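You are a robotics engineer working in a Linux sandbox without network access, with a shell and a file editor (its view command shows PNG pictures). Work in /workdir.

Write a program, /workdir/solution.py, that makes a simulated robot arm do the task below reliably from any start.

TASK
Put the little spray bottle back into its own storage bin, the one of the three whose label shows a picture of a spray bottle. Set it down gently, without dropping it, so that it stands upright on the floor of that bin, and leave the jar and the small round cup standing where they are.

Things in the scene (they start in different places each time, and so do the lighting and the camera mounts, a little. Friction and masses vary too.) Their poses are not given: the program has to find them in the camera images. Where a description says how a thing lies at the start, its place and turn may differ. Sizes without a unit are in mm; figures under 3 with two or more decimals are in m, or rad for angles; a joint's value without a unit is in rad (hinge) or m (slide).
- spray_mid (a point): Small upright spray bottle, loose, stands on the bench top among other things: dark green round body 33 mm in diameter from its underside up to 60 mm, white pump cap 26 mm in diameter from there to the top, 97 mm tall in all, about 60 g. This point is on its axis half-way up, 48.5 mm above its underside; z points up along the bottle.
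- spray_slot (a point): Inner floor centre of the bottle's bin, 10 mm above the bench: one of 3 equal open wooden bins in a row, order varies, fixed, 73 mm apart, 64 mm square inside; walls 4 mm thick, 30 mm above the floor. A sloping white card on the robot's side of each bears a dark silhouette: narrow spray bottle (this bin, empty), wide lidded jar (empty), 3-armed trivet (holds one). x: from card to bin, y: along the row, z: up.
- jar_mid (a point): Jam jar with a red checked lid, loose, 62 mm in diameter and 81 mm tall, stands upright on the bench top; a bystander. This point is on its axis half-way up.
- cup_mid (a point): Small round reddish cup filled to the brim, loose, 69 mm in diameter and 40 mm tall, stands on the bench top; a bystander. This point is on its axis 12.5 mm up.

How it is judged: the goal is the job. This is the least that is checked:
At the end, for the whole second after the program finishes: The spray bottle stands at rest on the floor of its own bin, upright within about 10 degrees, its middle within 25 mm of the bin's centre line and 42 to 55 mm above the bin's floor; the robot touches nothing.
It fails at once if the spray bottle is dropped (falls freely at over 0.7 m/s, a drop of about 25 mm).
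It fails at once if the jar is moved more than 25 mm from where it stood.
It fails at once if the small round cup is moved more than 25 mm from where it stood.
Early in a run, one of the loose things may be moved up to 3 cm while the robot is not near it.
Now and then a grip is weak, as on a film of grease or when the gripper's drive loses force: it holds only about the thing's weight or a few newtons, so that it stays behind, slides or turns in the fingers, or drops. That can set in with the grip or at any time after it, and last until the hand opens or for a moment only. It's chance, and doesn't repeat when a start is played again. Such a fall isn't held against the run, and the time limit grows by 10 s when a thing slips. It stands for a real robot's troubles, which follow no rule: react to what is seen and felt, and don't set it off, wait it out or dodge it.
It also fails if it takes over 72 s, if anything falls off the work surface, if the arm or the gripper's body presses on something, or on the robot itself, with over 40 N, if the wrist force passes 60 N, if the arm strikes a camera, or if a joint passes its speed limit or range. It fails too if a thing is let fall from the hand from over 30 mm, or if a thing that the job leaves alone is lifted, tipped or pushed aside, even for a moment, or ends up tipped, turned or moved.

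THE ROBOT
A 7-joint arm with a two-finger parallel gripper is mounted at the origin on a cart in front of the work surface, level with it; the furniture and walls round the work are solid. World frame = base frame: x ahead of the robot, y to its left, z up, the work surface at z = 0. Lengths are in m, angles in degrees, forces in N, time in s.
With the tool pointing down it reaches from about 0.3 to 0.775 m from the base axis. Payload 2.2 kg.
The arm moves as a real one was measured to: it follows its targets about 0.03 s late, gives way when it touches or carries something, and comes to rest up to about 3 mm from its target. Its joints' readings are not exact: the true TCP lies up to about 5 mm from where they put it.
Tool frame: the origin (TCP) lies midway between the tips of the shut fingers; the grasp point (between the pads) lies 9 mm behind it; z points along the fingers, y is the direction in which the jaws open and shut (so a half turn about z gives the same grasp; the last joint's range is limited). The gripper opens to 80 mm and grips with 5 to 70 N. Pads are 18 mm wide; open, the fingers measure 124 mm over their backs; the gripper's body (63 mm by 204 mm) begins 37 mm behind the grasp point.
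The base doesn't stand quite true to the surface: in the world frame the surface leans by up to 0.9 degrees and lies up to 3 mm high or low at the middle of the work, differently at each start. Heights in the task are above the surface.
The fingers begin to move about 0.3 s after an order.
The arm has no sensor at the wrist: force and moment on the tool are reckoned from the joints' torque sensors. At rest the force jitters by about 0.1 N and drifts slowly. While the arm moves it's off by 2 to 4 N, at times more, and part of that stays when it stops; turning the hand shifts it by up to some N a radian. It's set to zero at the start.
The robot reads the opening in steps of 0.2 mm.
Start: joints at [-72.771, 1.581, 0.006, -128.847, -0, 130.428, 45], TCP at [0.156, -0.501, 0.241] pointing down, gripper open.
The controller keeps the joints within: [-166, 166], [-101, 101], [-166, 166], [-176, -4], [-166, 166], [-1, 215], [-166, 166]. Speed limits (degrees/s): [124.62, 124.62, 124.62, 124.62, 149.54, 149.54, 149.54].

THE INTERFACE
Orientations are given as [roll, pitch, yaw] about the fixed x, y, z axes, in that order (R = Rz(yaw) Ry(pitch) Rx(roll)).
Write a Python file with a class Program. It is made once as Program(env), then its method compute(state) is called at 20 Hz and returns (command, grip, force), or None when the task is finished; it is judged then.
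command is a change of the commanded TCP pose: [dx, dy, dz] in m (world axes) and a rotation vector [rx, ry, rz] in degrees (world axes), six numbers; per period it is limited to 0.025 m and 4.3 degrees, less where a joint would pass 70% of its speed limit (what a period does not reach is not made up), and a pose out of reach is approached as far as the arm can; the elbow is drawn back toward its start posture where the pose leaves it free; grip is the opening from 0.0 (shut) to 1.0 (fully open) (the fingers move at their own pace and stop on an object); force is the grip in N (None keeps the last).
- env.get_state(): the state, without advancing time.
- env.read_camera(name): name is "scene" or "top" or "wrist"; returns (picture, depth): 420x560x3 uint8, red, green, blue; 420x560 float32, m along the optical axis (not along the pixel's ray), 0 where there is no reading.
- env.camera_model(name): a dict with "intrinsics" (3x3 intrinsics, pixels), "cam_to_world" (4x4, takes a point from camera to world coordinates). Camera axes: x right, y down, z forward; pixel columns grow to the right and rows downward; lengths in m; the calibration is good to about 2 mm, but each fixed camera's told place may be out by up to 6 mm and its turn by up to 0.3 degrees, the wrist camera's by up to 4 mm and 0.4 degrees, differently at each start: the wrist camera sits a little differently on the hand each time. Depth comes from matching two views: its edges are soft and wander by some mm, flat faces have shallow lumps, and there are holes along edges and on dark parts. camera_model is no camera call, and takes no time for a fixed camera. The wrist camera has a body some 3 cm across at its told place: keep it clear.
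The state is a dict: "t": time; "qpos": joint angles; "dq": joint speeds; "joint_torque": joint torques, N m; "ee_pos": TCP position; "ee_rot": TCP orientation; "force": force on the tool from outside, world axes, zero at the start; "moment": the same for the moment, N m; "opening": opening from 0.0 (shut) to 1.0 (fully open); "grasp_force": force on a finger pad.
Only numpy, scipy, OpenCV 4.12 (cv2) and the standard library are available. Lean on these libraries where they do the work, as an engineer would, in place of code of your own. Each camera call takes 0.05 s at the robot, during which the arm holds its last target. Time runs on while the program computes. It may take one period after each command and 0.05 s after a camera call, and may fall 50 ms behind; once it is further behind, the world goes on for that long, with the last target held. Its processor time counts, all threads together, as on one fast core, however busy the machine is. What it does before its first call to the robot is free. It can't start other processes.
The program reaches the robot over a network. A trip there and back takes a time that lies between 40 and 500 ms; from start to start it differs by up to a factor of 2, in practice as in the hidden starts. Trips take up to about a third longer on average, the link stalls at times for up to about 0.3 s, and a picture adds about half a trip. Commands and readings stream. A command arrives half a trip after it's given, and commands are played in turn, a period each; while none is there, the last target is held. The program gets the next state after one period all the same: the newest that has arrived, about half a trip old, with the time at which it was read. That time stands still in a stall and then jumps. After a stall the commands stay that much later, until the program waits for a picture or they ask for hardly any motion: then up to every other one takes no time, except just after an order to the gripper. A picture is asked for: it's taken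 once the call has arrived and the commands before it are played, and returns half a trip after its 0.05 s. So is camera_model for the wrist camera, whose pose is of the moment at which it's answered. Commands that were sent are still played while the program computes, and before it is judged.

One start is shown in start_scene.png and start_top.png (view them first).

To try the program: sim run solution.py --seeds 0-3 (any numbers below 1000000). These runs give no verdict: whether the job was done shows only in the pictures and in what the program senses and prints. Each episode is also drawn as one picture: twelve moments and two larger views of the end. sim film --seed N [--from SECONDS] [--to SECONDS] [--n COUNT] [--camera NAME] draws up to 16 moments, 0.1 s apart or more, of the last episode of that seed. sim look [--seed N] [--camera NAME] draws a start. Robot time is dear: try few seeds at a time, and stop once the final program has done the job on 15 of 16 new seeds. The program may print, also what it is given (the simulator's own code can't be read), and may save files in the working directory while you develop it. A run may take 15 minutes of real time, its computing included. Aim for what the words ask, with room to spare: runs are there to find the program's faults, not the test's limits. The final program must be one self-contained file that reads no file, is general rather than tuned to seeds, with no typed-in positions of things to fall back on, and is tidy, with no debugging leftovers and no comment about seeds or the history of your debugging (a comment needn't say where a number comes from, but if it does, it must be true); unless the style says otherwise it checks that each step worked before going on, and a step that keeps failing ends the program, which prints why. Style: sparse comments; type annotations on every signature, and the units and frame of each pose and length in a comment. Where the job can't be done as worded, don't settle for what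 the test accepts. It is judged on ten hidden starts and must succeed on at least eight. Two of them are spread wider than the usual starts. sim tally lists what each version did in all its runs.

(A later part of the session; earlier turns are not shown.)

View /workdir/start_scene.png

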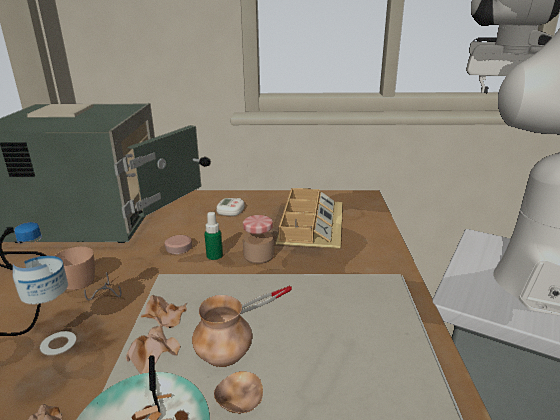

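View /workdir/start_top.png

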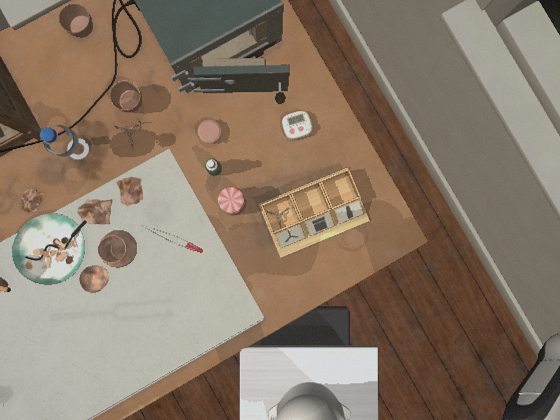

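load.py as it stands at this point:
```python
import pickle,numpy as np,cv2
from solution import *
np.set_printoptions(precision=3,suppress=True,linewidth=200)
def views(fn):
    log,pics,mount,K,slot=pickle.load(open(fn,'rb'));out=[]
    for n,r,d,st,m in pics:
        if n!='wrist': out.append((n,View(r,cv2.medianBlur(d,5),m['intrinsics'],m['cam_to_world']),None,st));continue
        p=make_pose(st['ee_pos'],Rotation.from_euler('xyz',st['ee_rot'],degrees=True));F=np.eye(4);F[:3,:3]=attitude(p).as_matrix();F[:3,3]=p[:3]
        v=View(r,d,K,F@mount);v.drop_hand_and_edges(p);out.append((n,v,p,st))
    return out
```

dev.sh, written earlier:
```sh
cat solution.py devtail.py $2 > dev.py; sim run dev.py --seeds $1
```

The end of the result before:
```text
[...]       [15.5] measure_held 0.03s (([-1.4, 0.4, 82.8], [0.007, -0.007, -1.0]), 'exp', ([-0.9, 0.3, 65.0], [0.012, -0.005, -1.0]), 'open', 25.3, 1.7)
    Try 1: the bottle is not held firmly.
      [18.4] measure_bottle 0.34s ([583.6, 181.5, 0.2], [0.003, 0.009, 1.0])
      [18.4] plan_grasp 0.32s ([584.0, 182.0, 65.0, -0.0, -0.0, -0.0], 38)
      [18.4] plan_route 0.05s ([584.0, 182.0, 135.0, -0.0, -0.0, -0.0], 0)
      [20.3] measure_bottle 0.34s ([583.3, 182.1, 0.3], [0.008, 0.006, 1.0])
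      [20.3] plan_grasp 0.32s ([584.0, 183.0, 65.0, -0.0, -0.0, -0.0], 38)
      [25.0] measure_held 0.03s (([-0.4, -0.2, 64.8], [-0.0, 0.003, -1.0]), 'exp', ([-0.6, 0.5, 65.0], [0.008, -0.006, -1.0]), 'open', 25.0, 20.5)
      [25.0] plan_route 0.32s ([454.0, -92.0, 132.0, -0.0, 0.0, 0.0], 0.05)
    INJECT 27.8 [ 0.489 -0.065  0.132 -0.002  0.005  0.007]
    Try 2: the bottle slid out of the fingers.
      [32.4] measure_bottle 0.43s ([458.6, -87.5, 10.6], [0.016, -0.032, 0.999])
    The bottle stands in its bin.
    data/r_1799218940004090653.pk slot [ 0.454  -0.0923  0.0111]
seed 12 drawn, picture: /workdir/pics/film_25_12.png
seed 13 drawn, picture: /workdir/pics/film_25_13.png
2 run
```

```bash
cd /workdir; python3 - <<'E'
import pickle
for f,a,b in (('data/r_1799218940004090653.pk',13,16),('data/r_1799218940004090653.pk',22.5,28.5),('data/r_1799218370070931405.pk',14,17)):
    log=pickle.load(open(f,'rb'))[0]
    print([(round(l[0]['t'],1),round(l[0]['grasp_force'],1),round(l[0]['ee_pos'][2]*1e3)) for l in log[::2] if a<l[0]['t']<b])
E
cat > an6.py <<'E'
from load import *
f='data/r_1799218877853488408.pk'
V=views(f);top=V[0][1];sc=Scene(top,np.radians(V[0][3]['qpos']));sp=spot_bottle(top);sc.erase(Bottle(np.r_[sp[:2],0],UP),.036)
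sc.plane=fit_bench(V[1][1]);rk,_=refine_rack(V[1][1],sc.plane,search_rack(sc.heights));sc.rack_heights=rack_height(*to_rack(rk,sc.centres))
for n,v,p,st in V[2:]:
    if st['opening']>.6:
        sc.level(v);sc.add(v);b=measure_bottle(v)
        if b: sc.erase(b,.025)
hand=hand_spheres(WORK_OPENING);a=np.arctan2(b.axis[1],b.axis[0]);slot=np.array([.5149,-.0593,.006])
for roll,lean in product((0,np.pi),np.radians([45,60,70,-45,-60,-75])):
        turn=swing(UP,b.axis)*Rotation.from_euler('z',a+roll)*DOWNWARD*Rotation.from_euler('y',-lean);pt=turn.apply(UP)
        if pt[2]>0: continue
        p=make_pose(b.at(.074)+.009*pt,turn);g=sc.gaps(p[:3]+turn.apply(hand[:,:3]),hand[:,3]);q=solve_joints(p);q2=solve_joints(backed_off(p))
        print(round(np.degrees(lean)),np.degrees(p[3:]).round(),round(g.min(),3),hand[g.argmin()],q if q is None else np.degrees(q).round(),q2 is not None,len(list(plan_places(sc,b.in_tool(p),slot,p[3]))))
cv2.imwrite('m.png',np.hstack([cv2.resize(cv2.applyColorMap(np.clip(sc.relief()*2500,0,255).astype('u1')[::-1,::-1],cv2.COLORMAP_TURBO),None,fx=420/170,fy=420/170,interpolation=0),v.picture[...,::-1]]))
E
python3 an6.py
```

View /workdir/m.png

```text
[(13.1, 0.0, 73), (13.2, 0.0, 69), (13.3, 0.0, 66), (13.4, 0.0, 66), (13.5, 0.0, 66), (13.6, 0.0, 66), (13.7, 0.0, 66), (13.8, 0.0, 66), (13.9, 0.0, 66), (14.0, 30.0, 66), (14.1, 30.0, 66), (14.2, 9.5, 66), (14.3, 1.8, 66), (14.4, 1.7, 66), (14.5, 1.7, 66), (14.6, 1.7, 68), (14.7, 1.7, 73), (14.8, 1.7, 79), (15.6, 1.7, 82), (15.7, 1.7, 82), (15.8, 1.7, 82), (15.9, 1.7, 82), (16.0, 1.7, 82)]
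[(22.6, 0.0, 76), (22.6, 0.0, 70), (22.8, 0.0, 66), (22.9, 0.0, 66), (22.9, 0.0, 66), (23.1, 0.0, 66), (23.1, 0.0, 66), (23.2, 0.0, 66), (23.3, 0.0, 66), (23.4, 4.1, 66), (23.6, 30.0, 66), (23.6, 24.7, 66), (23.8, 20.6, 66), (23.9, 20.5, 66), (23.9, 20.5, 66), (24.1, 20.5, 66), (24.1, 20.5, 68), (24.2, 20.5, 73), (24.4, 20.5, 79), (25.4, 20.5, 81), (25.4, 20.5, 81), (25.6, 20.5, 81), (25.6, 20.5, 81), (25.8, 20.5, 82), (25.9, 20.5, 86), (25.9, 20.5, 96), (26.1, 20.5, 107), (26.1, 20.5, 117), (26.2, 20.5, 125), (26.4, 20.5, 131), (26.4, 20.5, 133), (26.6, 20.5, 132), (26.6, 20.5, 132), (26.7, 20.5, 131), (26.9, 20.5, 132), (26.9, 20.5, 132), (27.0, 20.5, 132), (27.1, 20.5, 132), (27.2, 20.5, 132), (27.3, 20.5, 132), (27.4, 20.5, 132), (27.6, 20.5, 132), (27.6, 20.5, 132), (27.8, 20.5, 132), (27.9, 20.5, 132), (27.9, 20.5, 132), (28.0, 20.5, 132), (28.1, 20.5, 132), (28.2, 20.5, 132), (28.4, 20.5, 132), (28.4, 20.5, 132)]
[(14.1, 0.0, 61), (14.2, 0.0, 60), (14.3, 0.0, 61), (14.4, 0.0, 61), (14.5, 0.0, 61), (14.6, 0.0, 60), (14.7, 0.0, 60), (14.8, 4.0, 60), (14.9, 30.0, 60), (15.0, 30.0, 60), (15.1, 2.2, 60), (15.2, 1.9, 60), (15.3, 1.9, 60), (15.4, 1.9, 60), (15.5, 1.9, 61), (15.6, 1.9, 63), (15.7, 1.9, 69), (16.6, 1.9, 76), (16.7, 1.9, 76), (16.8, 1.9, 76), (16.9, 1.9, 76)]
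-45 [-13.   0. -46.] -0.015 [ 0.    -0.07  -0.082  0.034] None False 13
-60 [-13.   0. -31.] -0.011 [ 0.    -0.07  -0.082  0.034] [ -4.  70.   0. -52.   5.  91.  53.] False 11
-75 [-13.   0. -16.] -0.014 [ 0.    -0.07  -0.082  0.034] [ -3.  55.   0. -80.   3. 119.  53.] True 7
45 [167.  -0.  46.] -0.015 [ 0.     0.07  -0.082  0.034] None False 19
60 [167.  -0.  31.] -0.011 [ 0.     0.07  -0.082  0.034] [  -4.   70.    0.  -52.    5.   91. -127.] False 9
70 [167.  -0.  21.] -0.013 [ 0.     0.07  -0.082  0.034] [  -3.   59.    0.  -72.    4.  111. -127.] True 2
```

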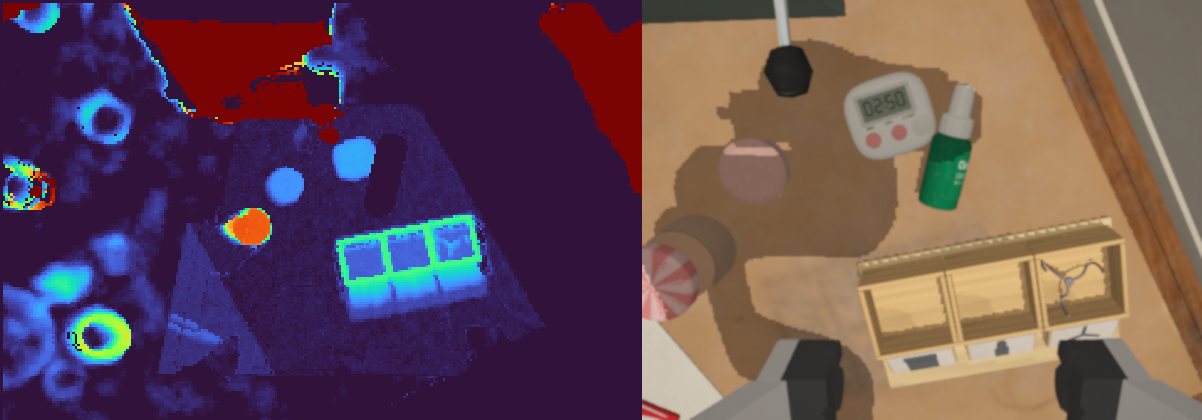

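```bash
cd /workdir; md5sum solution.py; sim run solution.py --seeds 100-107
```

```text
61b276576652dfd76e670af8ee8d8db4  solution.py
seed 100: ran (28.57 s, 3.4 s of it while the program computed)
  peaks (forces smoothed over 0.04 s; joint_speed as a share of its limit): {'wrist_N': 7.28, 'joint_speed': 0.34}
  printed:
    The bottle's bin is the middle one.
    The bottle stands in its bin.
seed 101: ran (43.22 s, 4.12 s of it while the program computed)
  peaks (forces smoothed over 0.04 s; joint_speed as a share of its limit): {'wrist_N': 8.17, 'joint_speed': 0.3}
  printed:
    The bottle's bin is the left one.
    Try 1: the bottle is not held firmly.
    The bottle stands in its bin.
seed 102: ran (27.49 s, 2.43 s of it while the program computed)
  peaks (forces smoothed over 0.04 s; joint_speed as a share of its limit): {'wrist_N': 9.03, 'joint_speed': 0.53}
  printed:
    The bottle's bin is the middle one.
    The bottle stands in its bin.
seed 103: ran (30.24 s, 3.53 s of it while the program computed)
  peaks (forces smoothed over 0.04 s; joint_speed as a share of its limit): {'wrist_N': 10.98, 'joint_speed': 0.31}
  printed:
    The bottle's bin is the right one.
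    The bottle stands in its bin.
seed 104: ran (42.58 s, 5.18 s of it while the program computed)
  peaks (forces smoothed over 0.04 s; joint_speed as a share of its limit): {'wrist_N': 8.52, 'joint_speed': 0.26}
  printed:
    The bottle's bin is the middle one.
    Try 1: the bottle is not held firmly.
    The bottle stands in its bin.
seed 105: ran (28.77 s, 3.1 s of it while the program computed)
  peaks (forces smoothed over 0.04 s; joint_speed as a share of its limit): {'wrist_N': 9.9, 'joint_speed': 0.25}
  printed:
    The bottle's bin is the left one.
    The bottle stands in its bin.
seed 106: ran (35.78 s, 3.48 s of it while the program computed)
  peaks (forces smoothed over 0.04 s; joint_speed as a share of its limit): {'wrist_N': 8.48, 'joint_speed': 0.52}
  printed:
    The bottle's bin is the middle one.
    The bottle stands in its bin.
seed 107: ran (32.95 s, 4.01 s of it while the program computed)
  peaks (forces smoothed over 0.04 s; joint_speed as a share of its limit): {'wrist_N': 10.55, 'joint_speed': 0.5}
  printed:
    The bottle's bin is the right one.
    The bottle stands in its bin.
seed 100 drawn, picture: /workdir/pics/film_33_100.png
seed 101 drawn, picture: /workdir/pics/film_33_101.png
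seed 102 drawn, picture: /workdir/pics/film_33_102.png
seed 103 drawn, picture: /workdir/pics/film_33_103.png
seed 104 drawn, picture: /workdir/pics/film_33_104.png
seed 105 drawn, picture: /workdir/pics/film_33_105.png
seed 106 drawn, picture: /workdir/pics/film_33_106.png
seed 107 drawn, picture: /workdir/pics/film_33_107.png
8 run
```

```bash
cd /workdir; cat > ends.py <<'E'
import sys,cv2,numpy as np,glob
I=[]
for s in range(int(sys.argv[1]),int(sys.argv[1])+8):
    a=cv2.imread(sorted(glob.glob(f'pics/film_*_{s}.png'))[-1])
    z=lambda x:cv2.resize(x,(360,270))
    c=np.hstack([z(a[50:185,40:220]) if 0 else z(a[:225,300:600]),z(a[450:675,900:1200]),z(a[675:,:600])]);cv2.putText(c,str(s),(5,50),0,.8,(255,255,255),2);I.append(c)
cv2.imwrite('m.png',np.hstack([np.vstack(I[:4]),np.vstack(I[4:])]))
E
python3 ends.py 100
```

View /workdir/m.png

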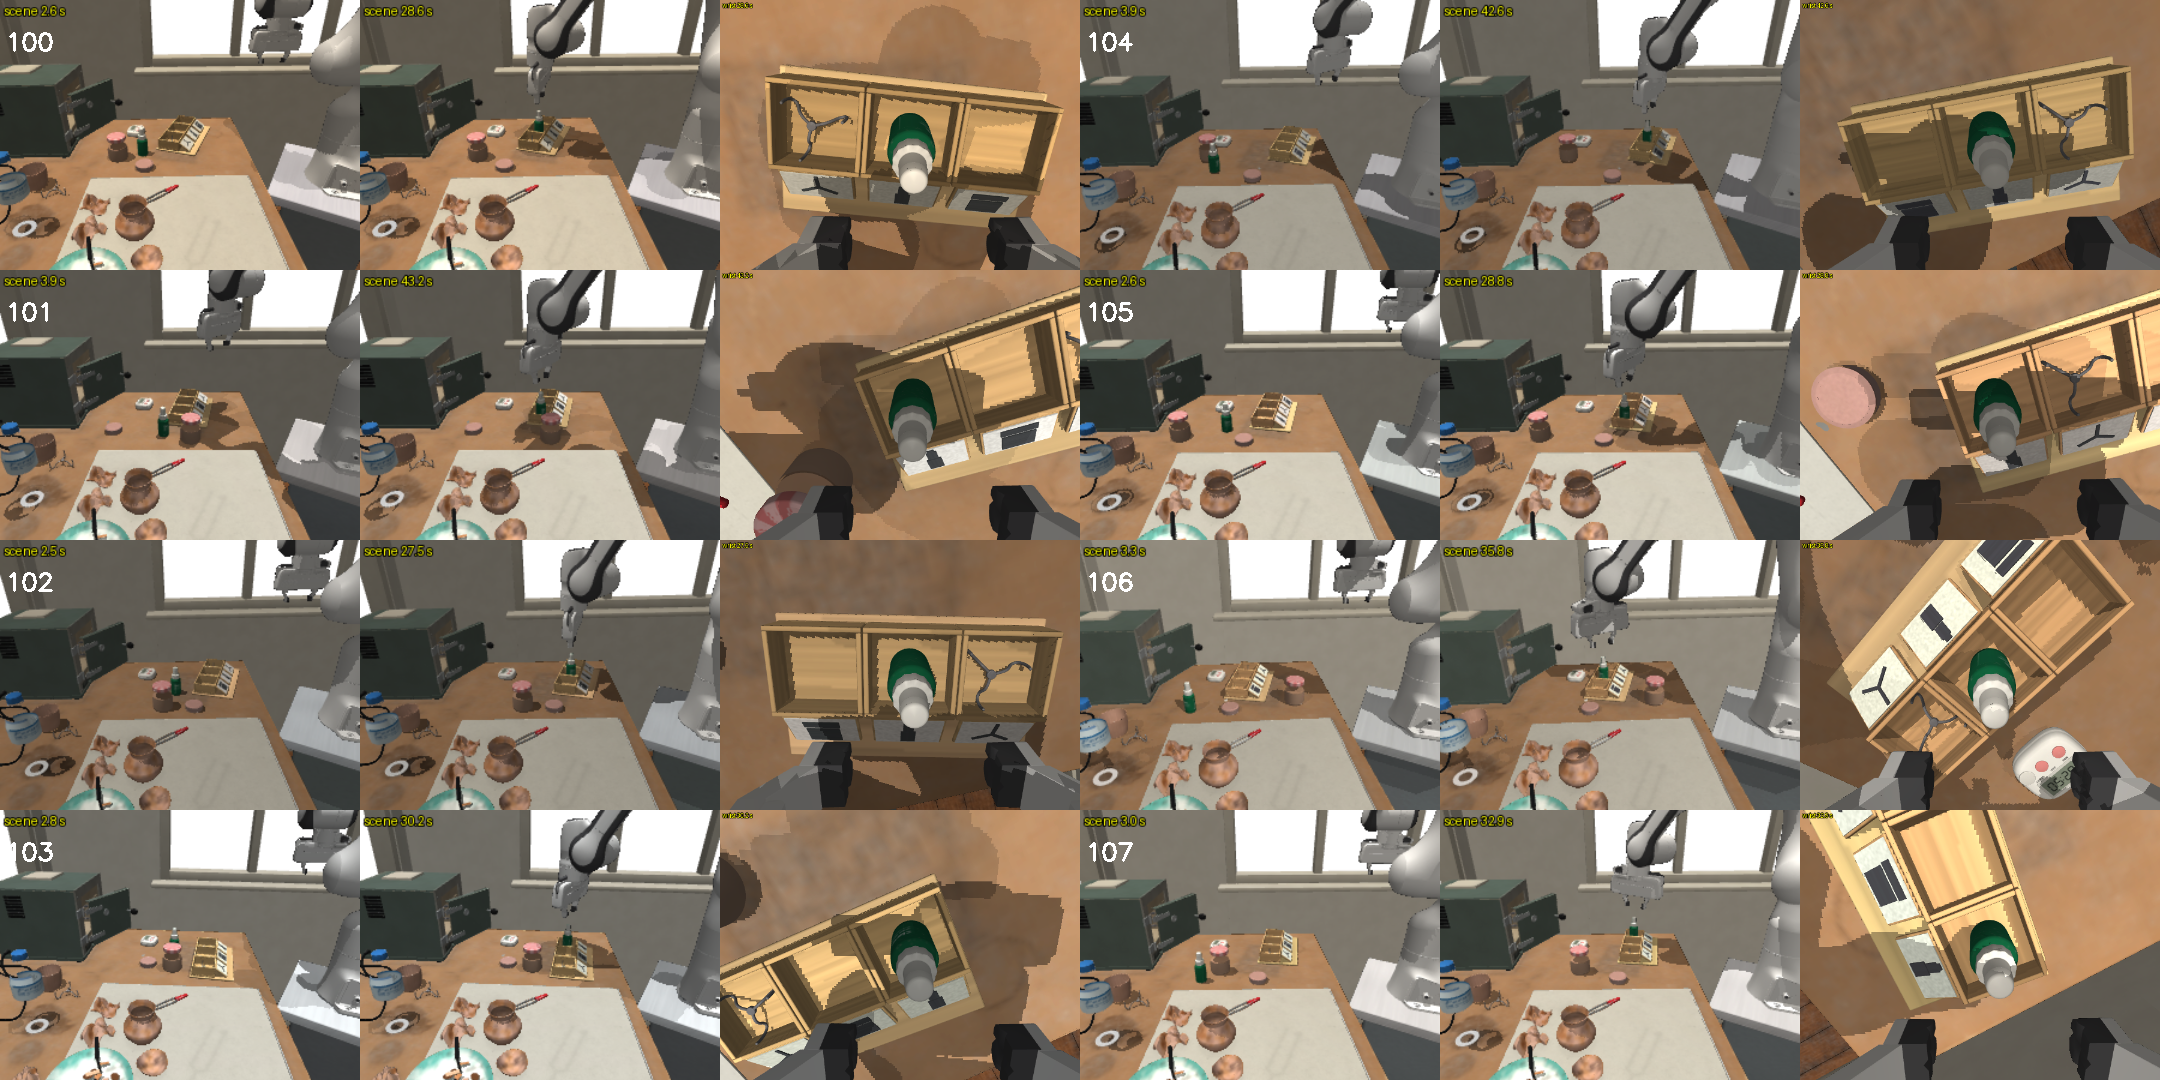

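```bash
cd /workdir; sim run solution.py --seeds 108-115 | grep -v drawn; python3 ends.py 108
```

View /workdir/m.png

```text
seed 108: ran (30.87 s, 2.77 s of it while the program computed)
  peaks (forces smoothed over 0.04 s; joint_speed as a share of its limit): {'wrist_N': 10.86, 'joint_speed': 0.28}
  printed:
    The bottle's bin is the right one.
    The bottle stands in its bin.
seed 109: ran (28.12 s, 4.51 s of it while the program computed)
  peaks (forces smoothed over 0.04 s; joint_speed as a share of its limit): {'wrist_N': 3.81, 'joint_speed': 0.23}
  printed:
    The bottle's bin is the right one.
    The bottle stands in its bin.
seed 110: ran (26.96 s, 3.5 s of it while the program computed)
  peaks (forces smoothed over 0.04 s; joint_speed as a share of its limit): {'wrist_N': 6.98, 'joint_speed': 0.23}
  printed:
    The bottle's bin is the middle one.
    The bottle stands in its bin.
seed 111: ran (29.54 s, 3.03 s of it while the program computed)
  peaks (forces smoothed over 0.04 s; joint_speed as a share of its limit): {'wrist_N': 7.73, 'joint_speed': 0.24}
  printed:
    The bottle's bin is the left one.
    The bottle stands in its bin.
seed 112: ran (26.86 s, 2.33 s of it while the program computed)
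  peaks (forces smoothed over 0.04 s; joint_speed as a share of its limit): {'wrist_N': 7.75, 'joint_speed': 0.36}
  printed:
    The bottle's bin is the middle one.
    The bottle stands in its bin.
seed 113: ran (28.87 s, 2.47 s of it while the program computed)
  peaks (forces smoothed over 0.04 s; joint_speed as a share of its limit): {'wrist_N': 11.33, 'joint_speed': 0.5}
  printed:
    The bottle's bin is the left one.
    The bottle stands in its bin.
seed 114: ran (29.8 s, 3.02 s of it while the program computed)
  peaks (forces smoothed over 0.04 s; joint_speed as a share of its limit): {'wrist_N': 8.44, 'joint_speed': 0.28}
  printed:
    The bottle's bin is the middle one.
    The bottle stands in its bin.
seed 115: ran (28.29 s, 3.0 s of it while the program computed)
  peaks (forces smoothed over 0.04 s; joint_speed as a share of its limit): {'wrist_N': 9.53, 'joint_speed': 0.25}
  printed:
    The bottle's bin is the left one.
    The bottle stands in its bin.
8 run
```

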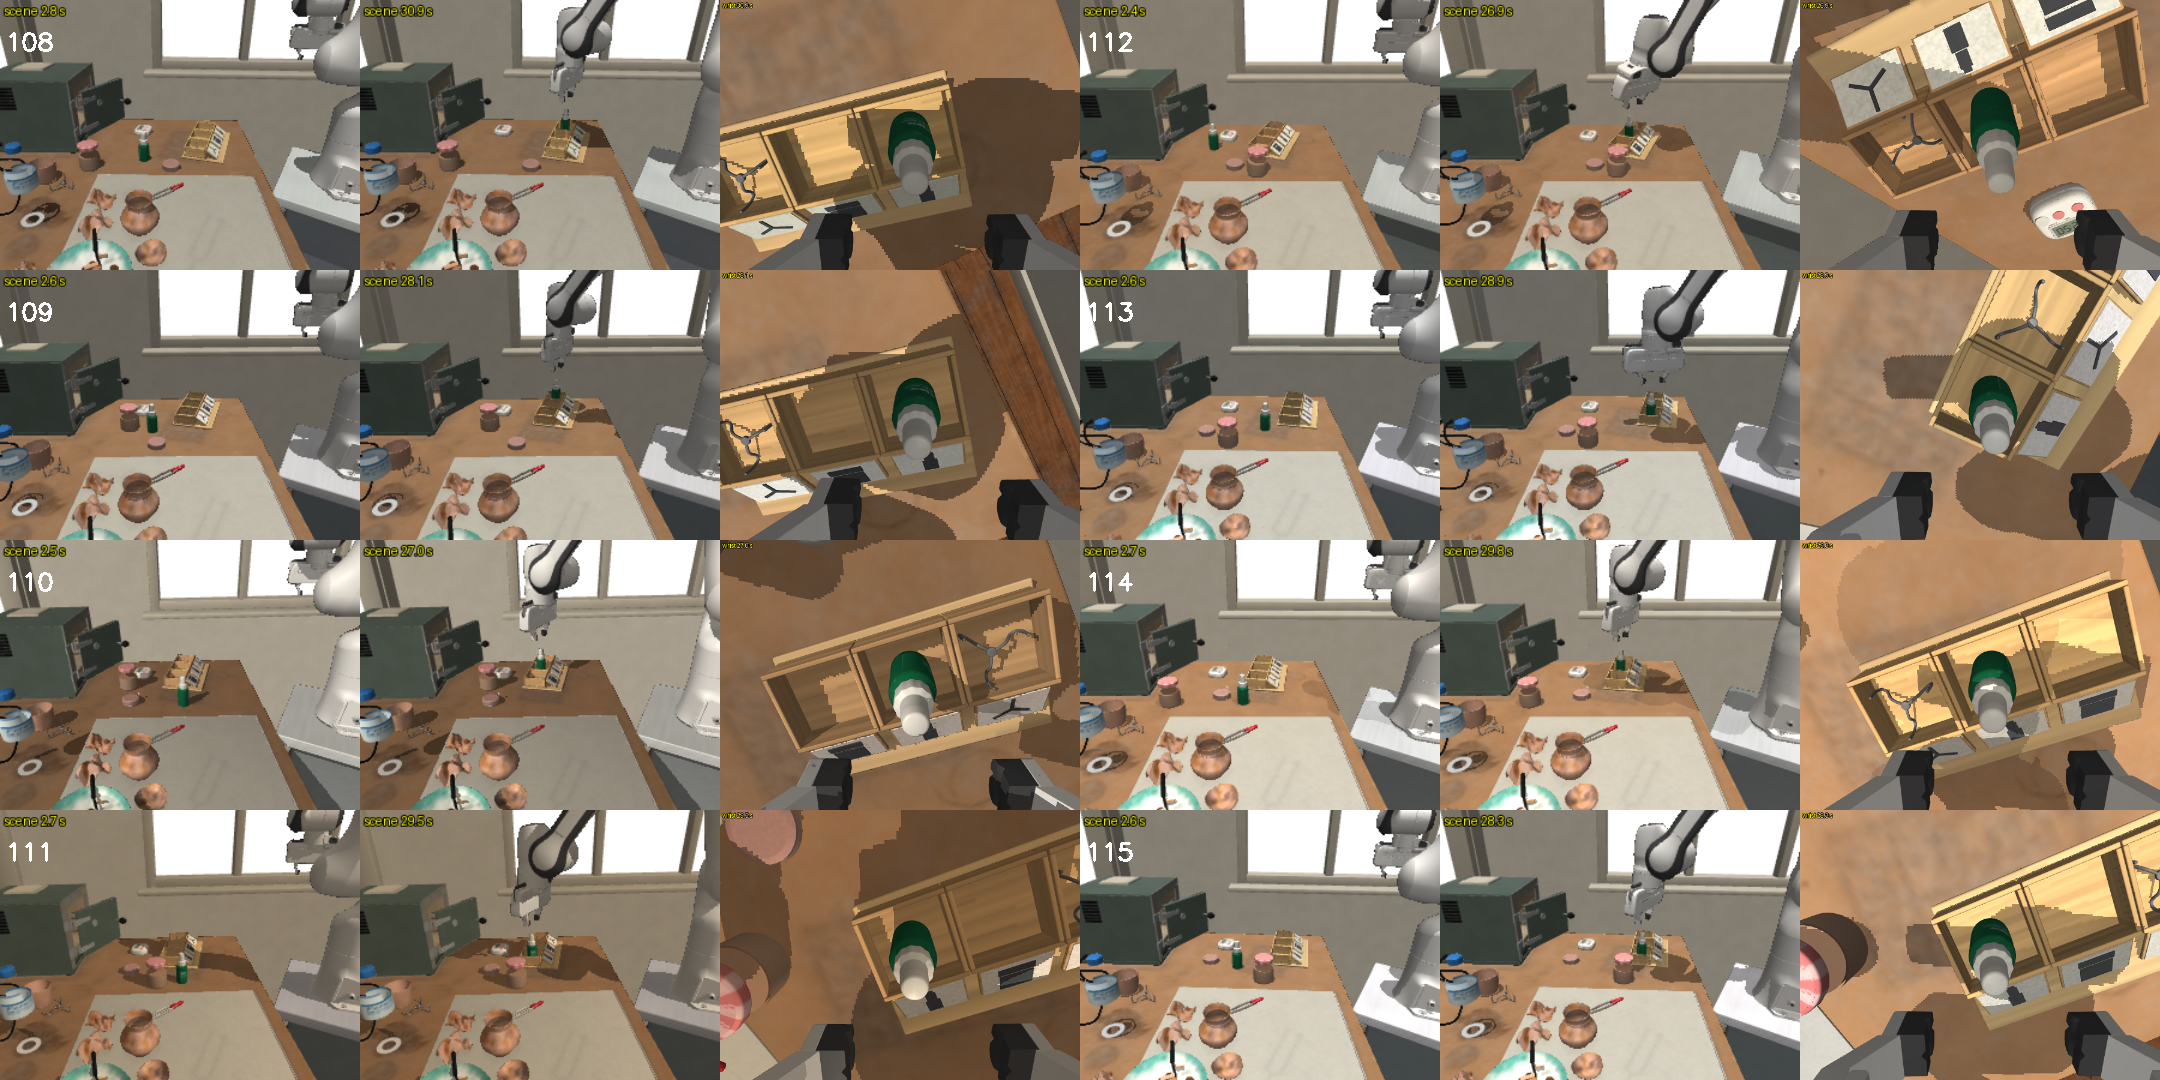

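```bash
cd /workdir; sim film --seed 109 --from 19 --to 26.5 --n 16 --camera wrist; sim tally; md5sum solution.py; mkdir -p dev; mv an?.py probe?.py dev.py devtail.py dev.sh drop*.py ed.py ends.py glare.py load.py mc* off.py show.py td.py tr.py util.py o.txt m.png m2.png data dev/; rm -rf __pycache__; ls; grep -n -i -e seed -e debug -e 'open(' solution.py
```

```text
picture: /workdir/pics/part_1_109.png
version 1, probe0.py: 2 runs, on seeds 1-2; peak wrist force 0 N, highest fall 0 mm, largest shift of a thing to be left alone 0 mm
version 2, probe1.py: 1 runs, on seeds 1; peak wrist force 3 N, highest fall 0 mm, largest shift of a thing to be left alone 0 mm
version 3, dev.py: 2 runs, on seeds 1-2; peak wrist force 11 N, highest fall 0 mm, largest shift of a thing to be left alone 0 mm
version 4, dev.py: 4 runs, on seeds 3-6; peak wrist force 10 N, highest fall 0 mm, largest shift of a thing to be left alone 0 mm
version 5, dev.py: 2 runs, on seeds 3-4; peak wrist force 8 N, highest fall 49 mm, largest shift of a thing to be left alone 0 mm
version 6, dev.py: 8 runs, on seeds 7-14; peak wrist force 13 N, highest fall 0 mm, largest shift of a thing to be left alone 0 mm
version 7, dev.py: 3 runs, on seeds 9-11; peak wrist force 28 N, highest fall 40 mm, largest shift of a thing to be left alone 16 mm
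version 8, dev.py: 1 runs, on seeds 10; peak wrist force 1 N, highest fall 16 mm, largest shift of a thing to be left alone 0 mm
version 9, dev.py: 2 runs, on seeds 12-13; peak wrist force 6 N, highest fall 42 mm, largest shift of a thing to be left alone 0 mm
version 10, solution.py as it stands: 16 runs, on seeds 100-115; peak wrist force 11 N, highest fall 0 mm, largest shift of a thing to be left alone 0 mm
61b276576652dfd76e670af8ee8d8db4  solution.py
dev
pics
solution.py
start_scene.png
start_top.png
817:    def fingers_open(self) -> bool:
```

View /workdir/pics/part_1_109.png

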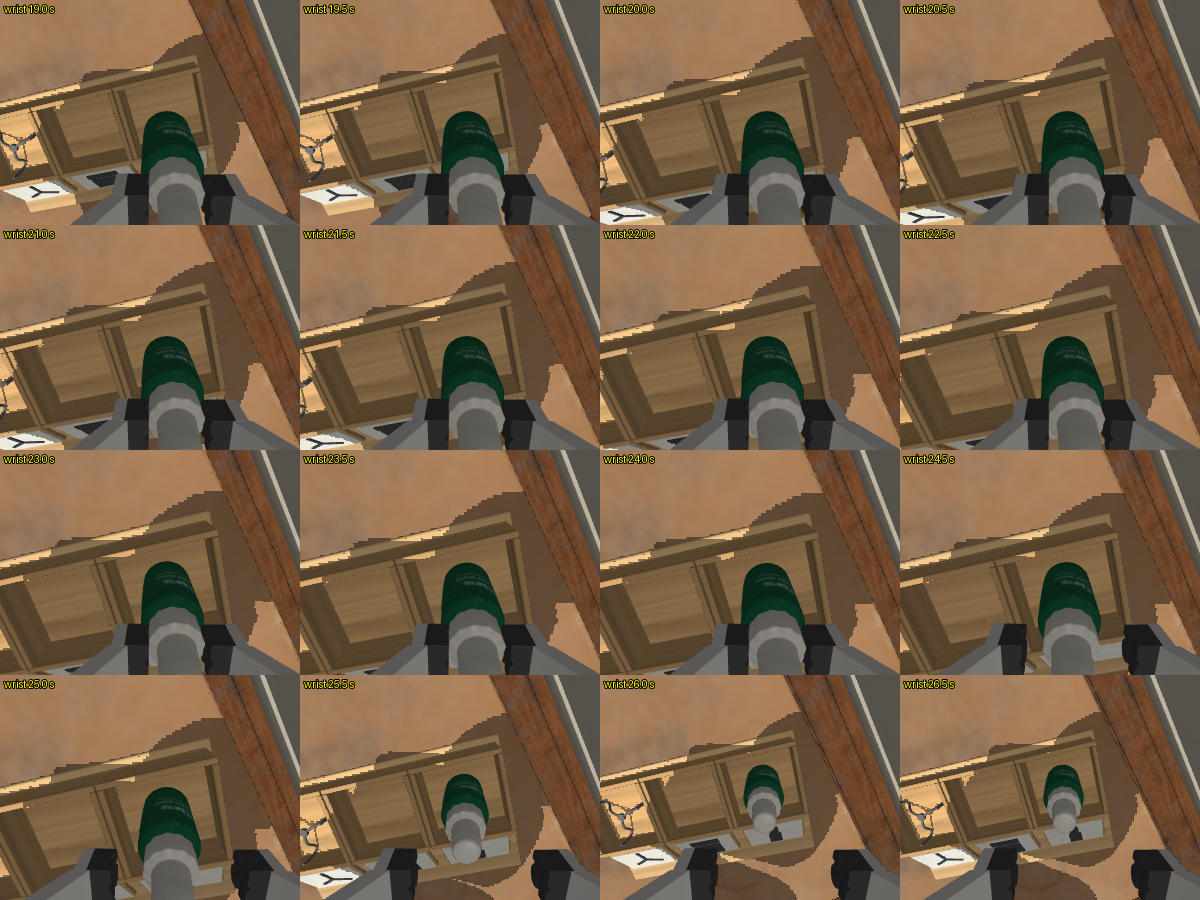

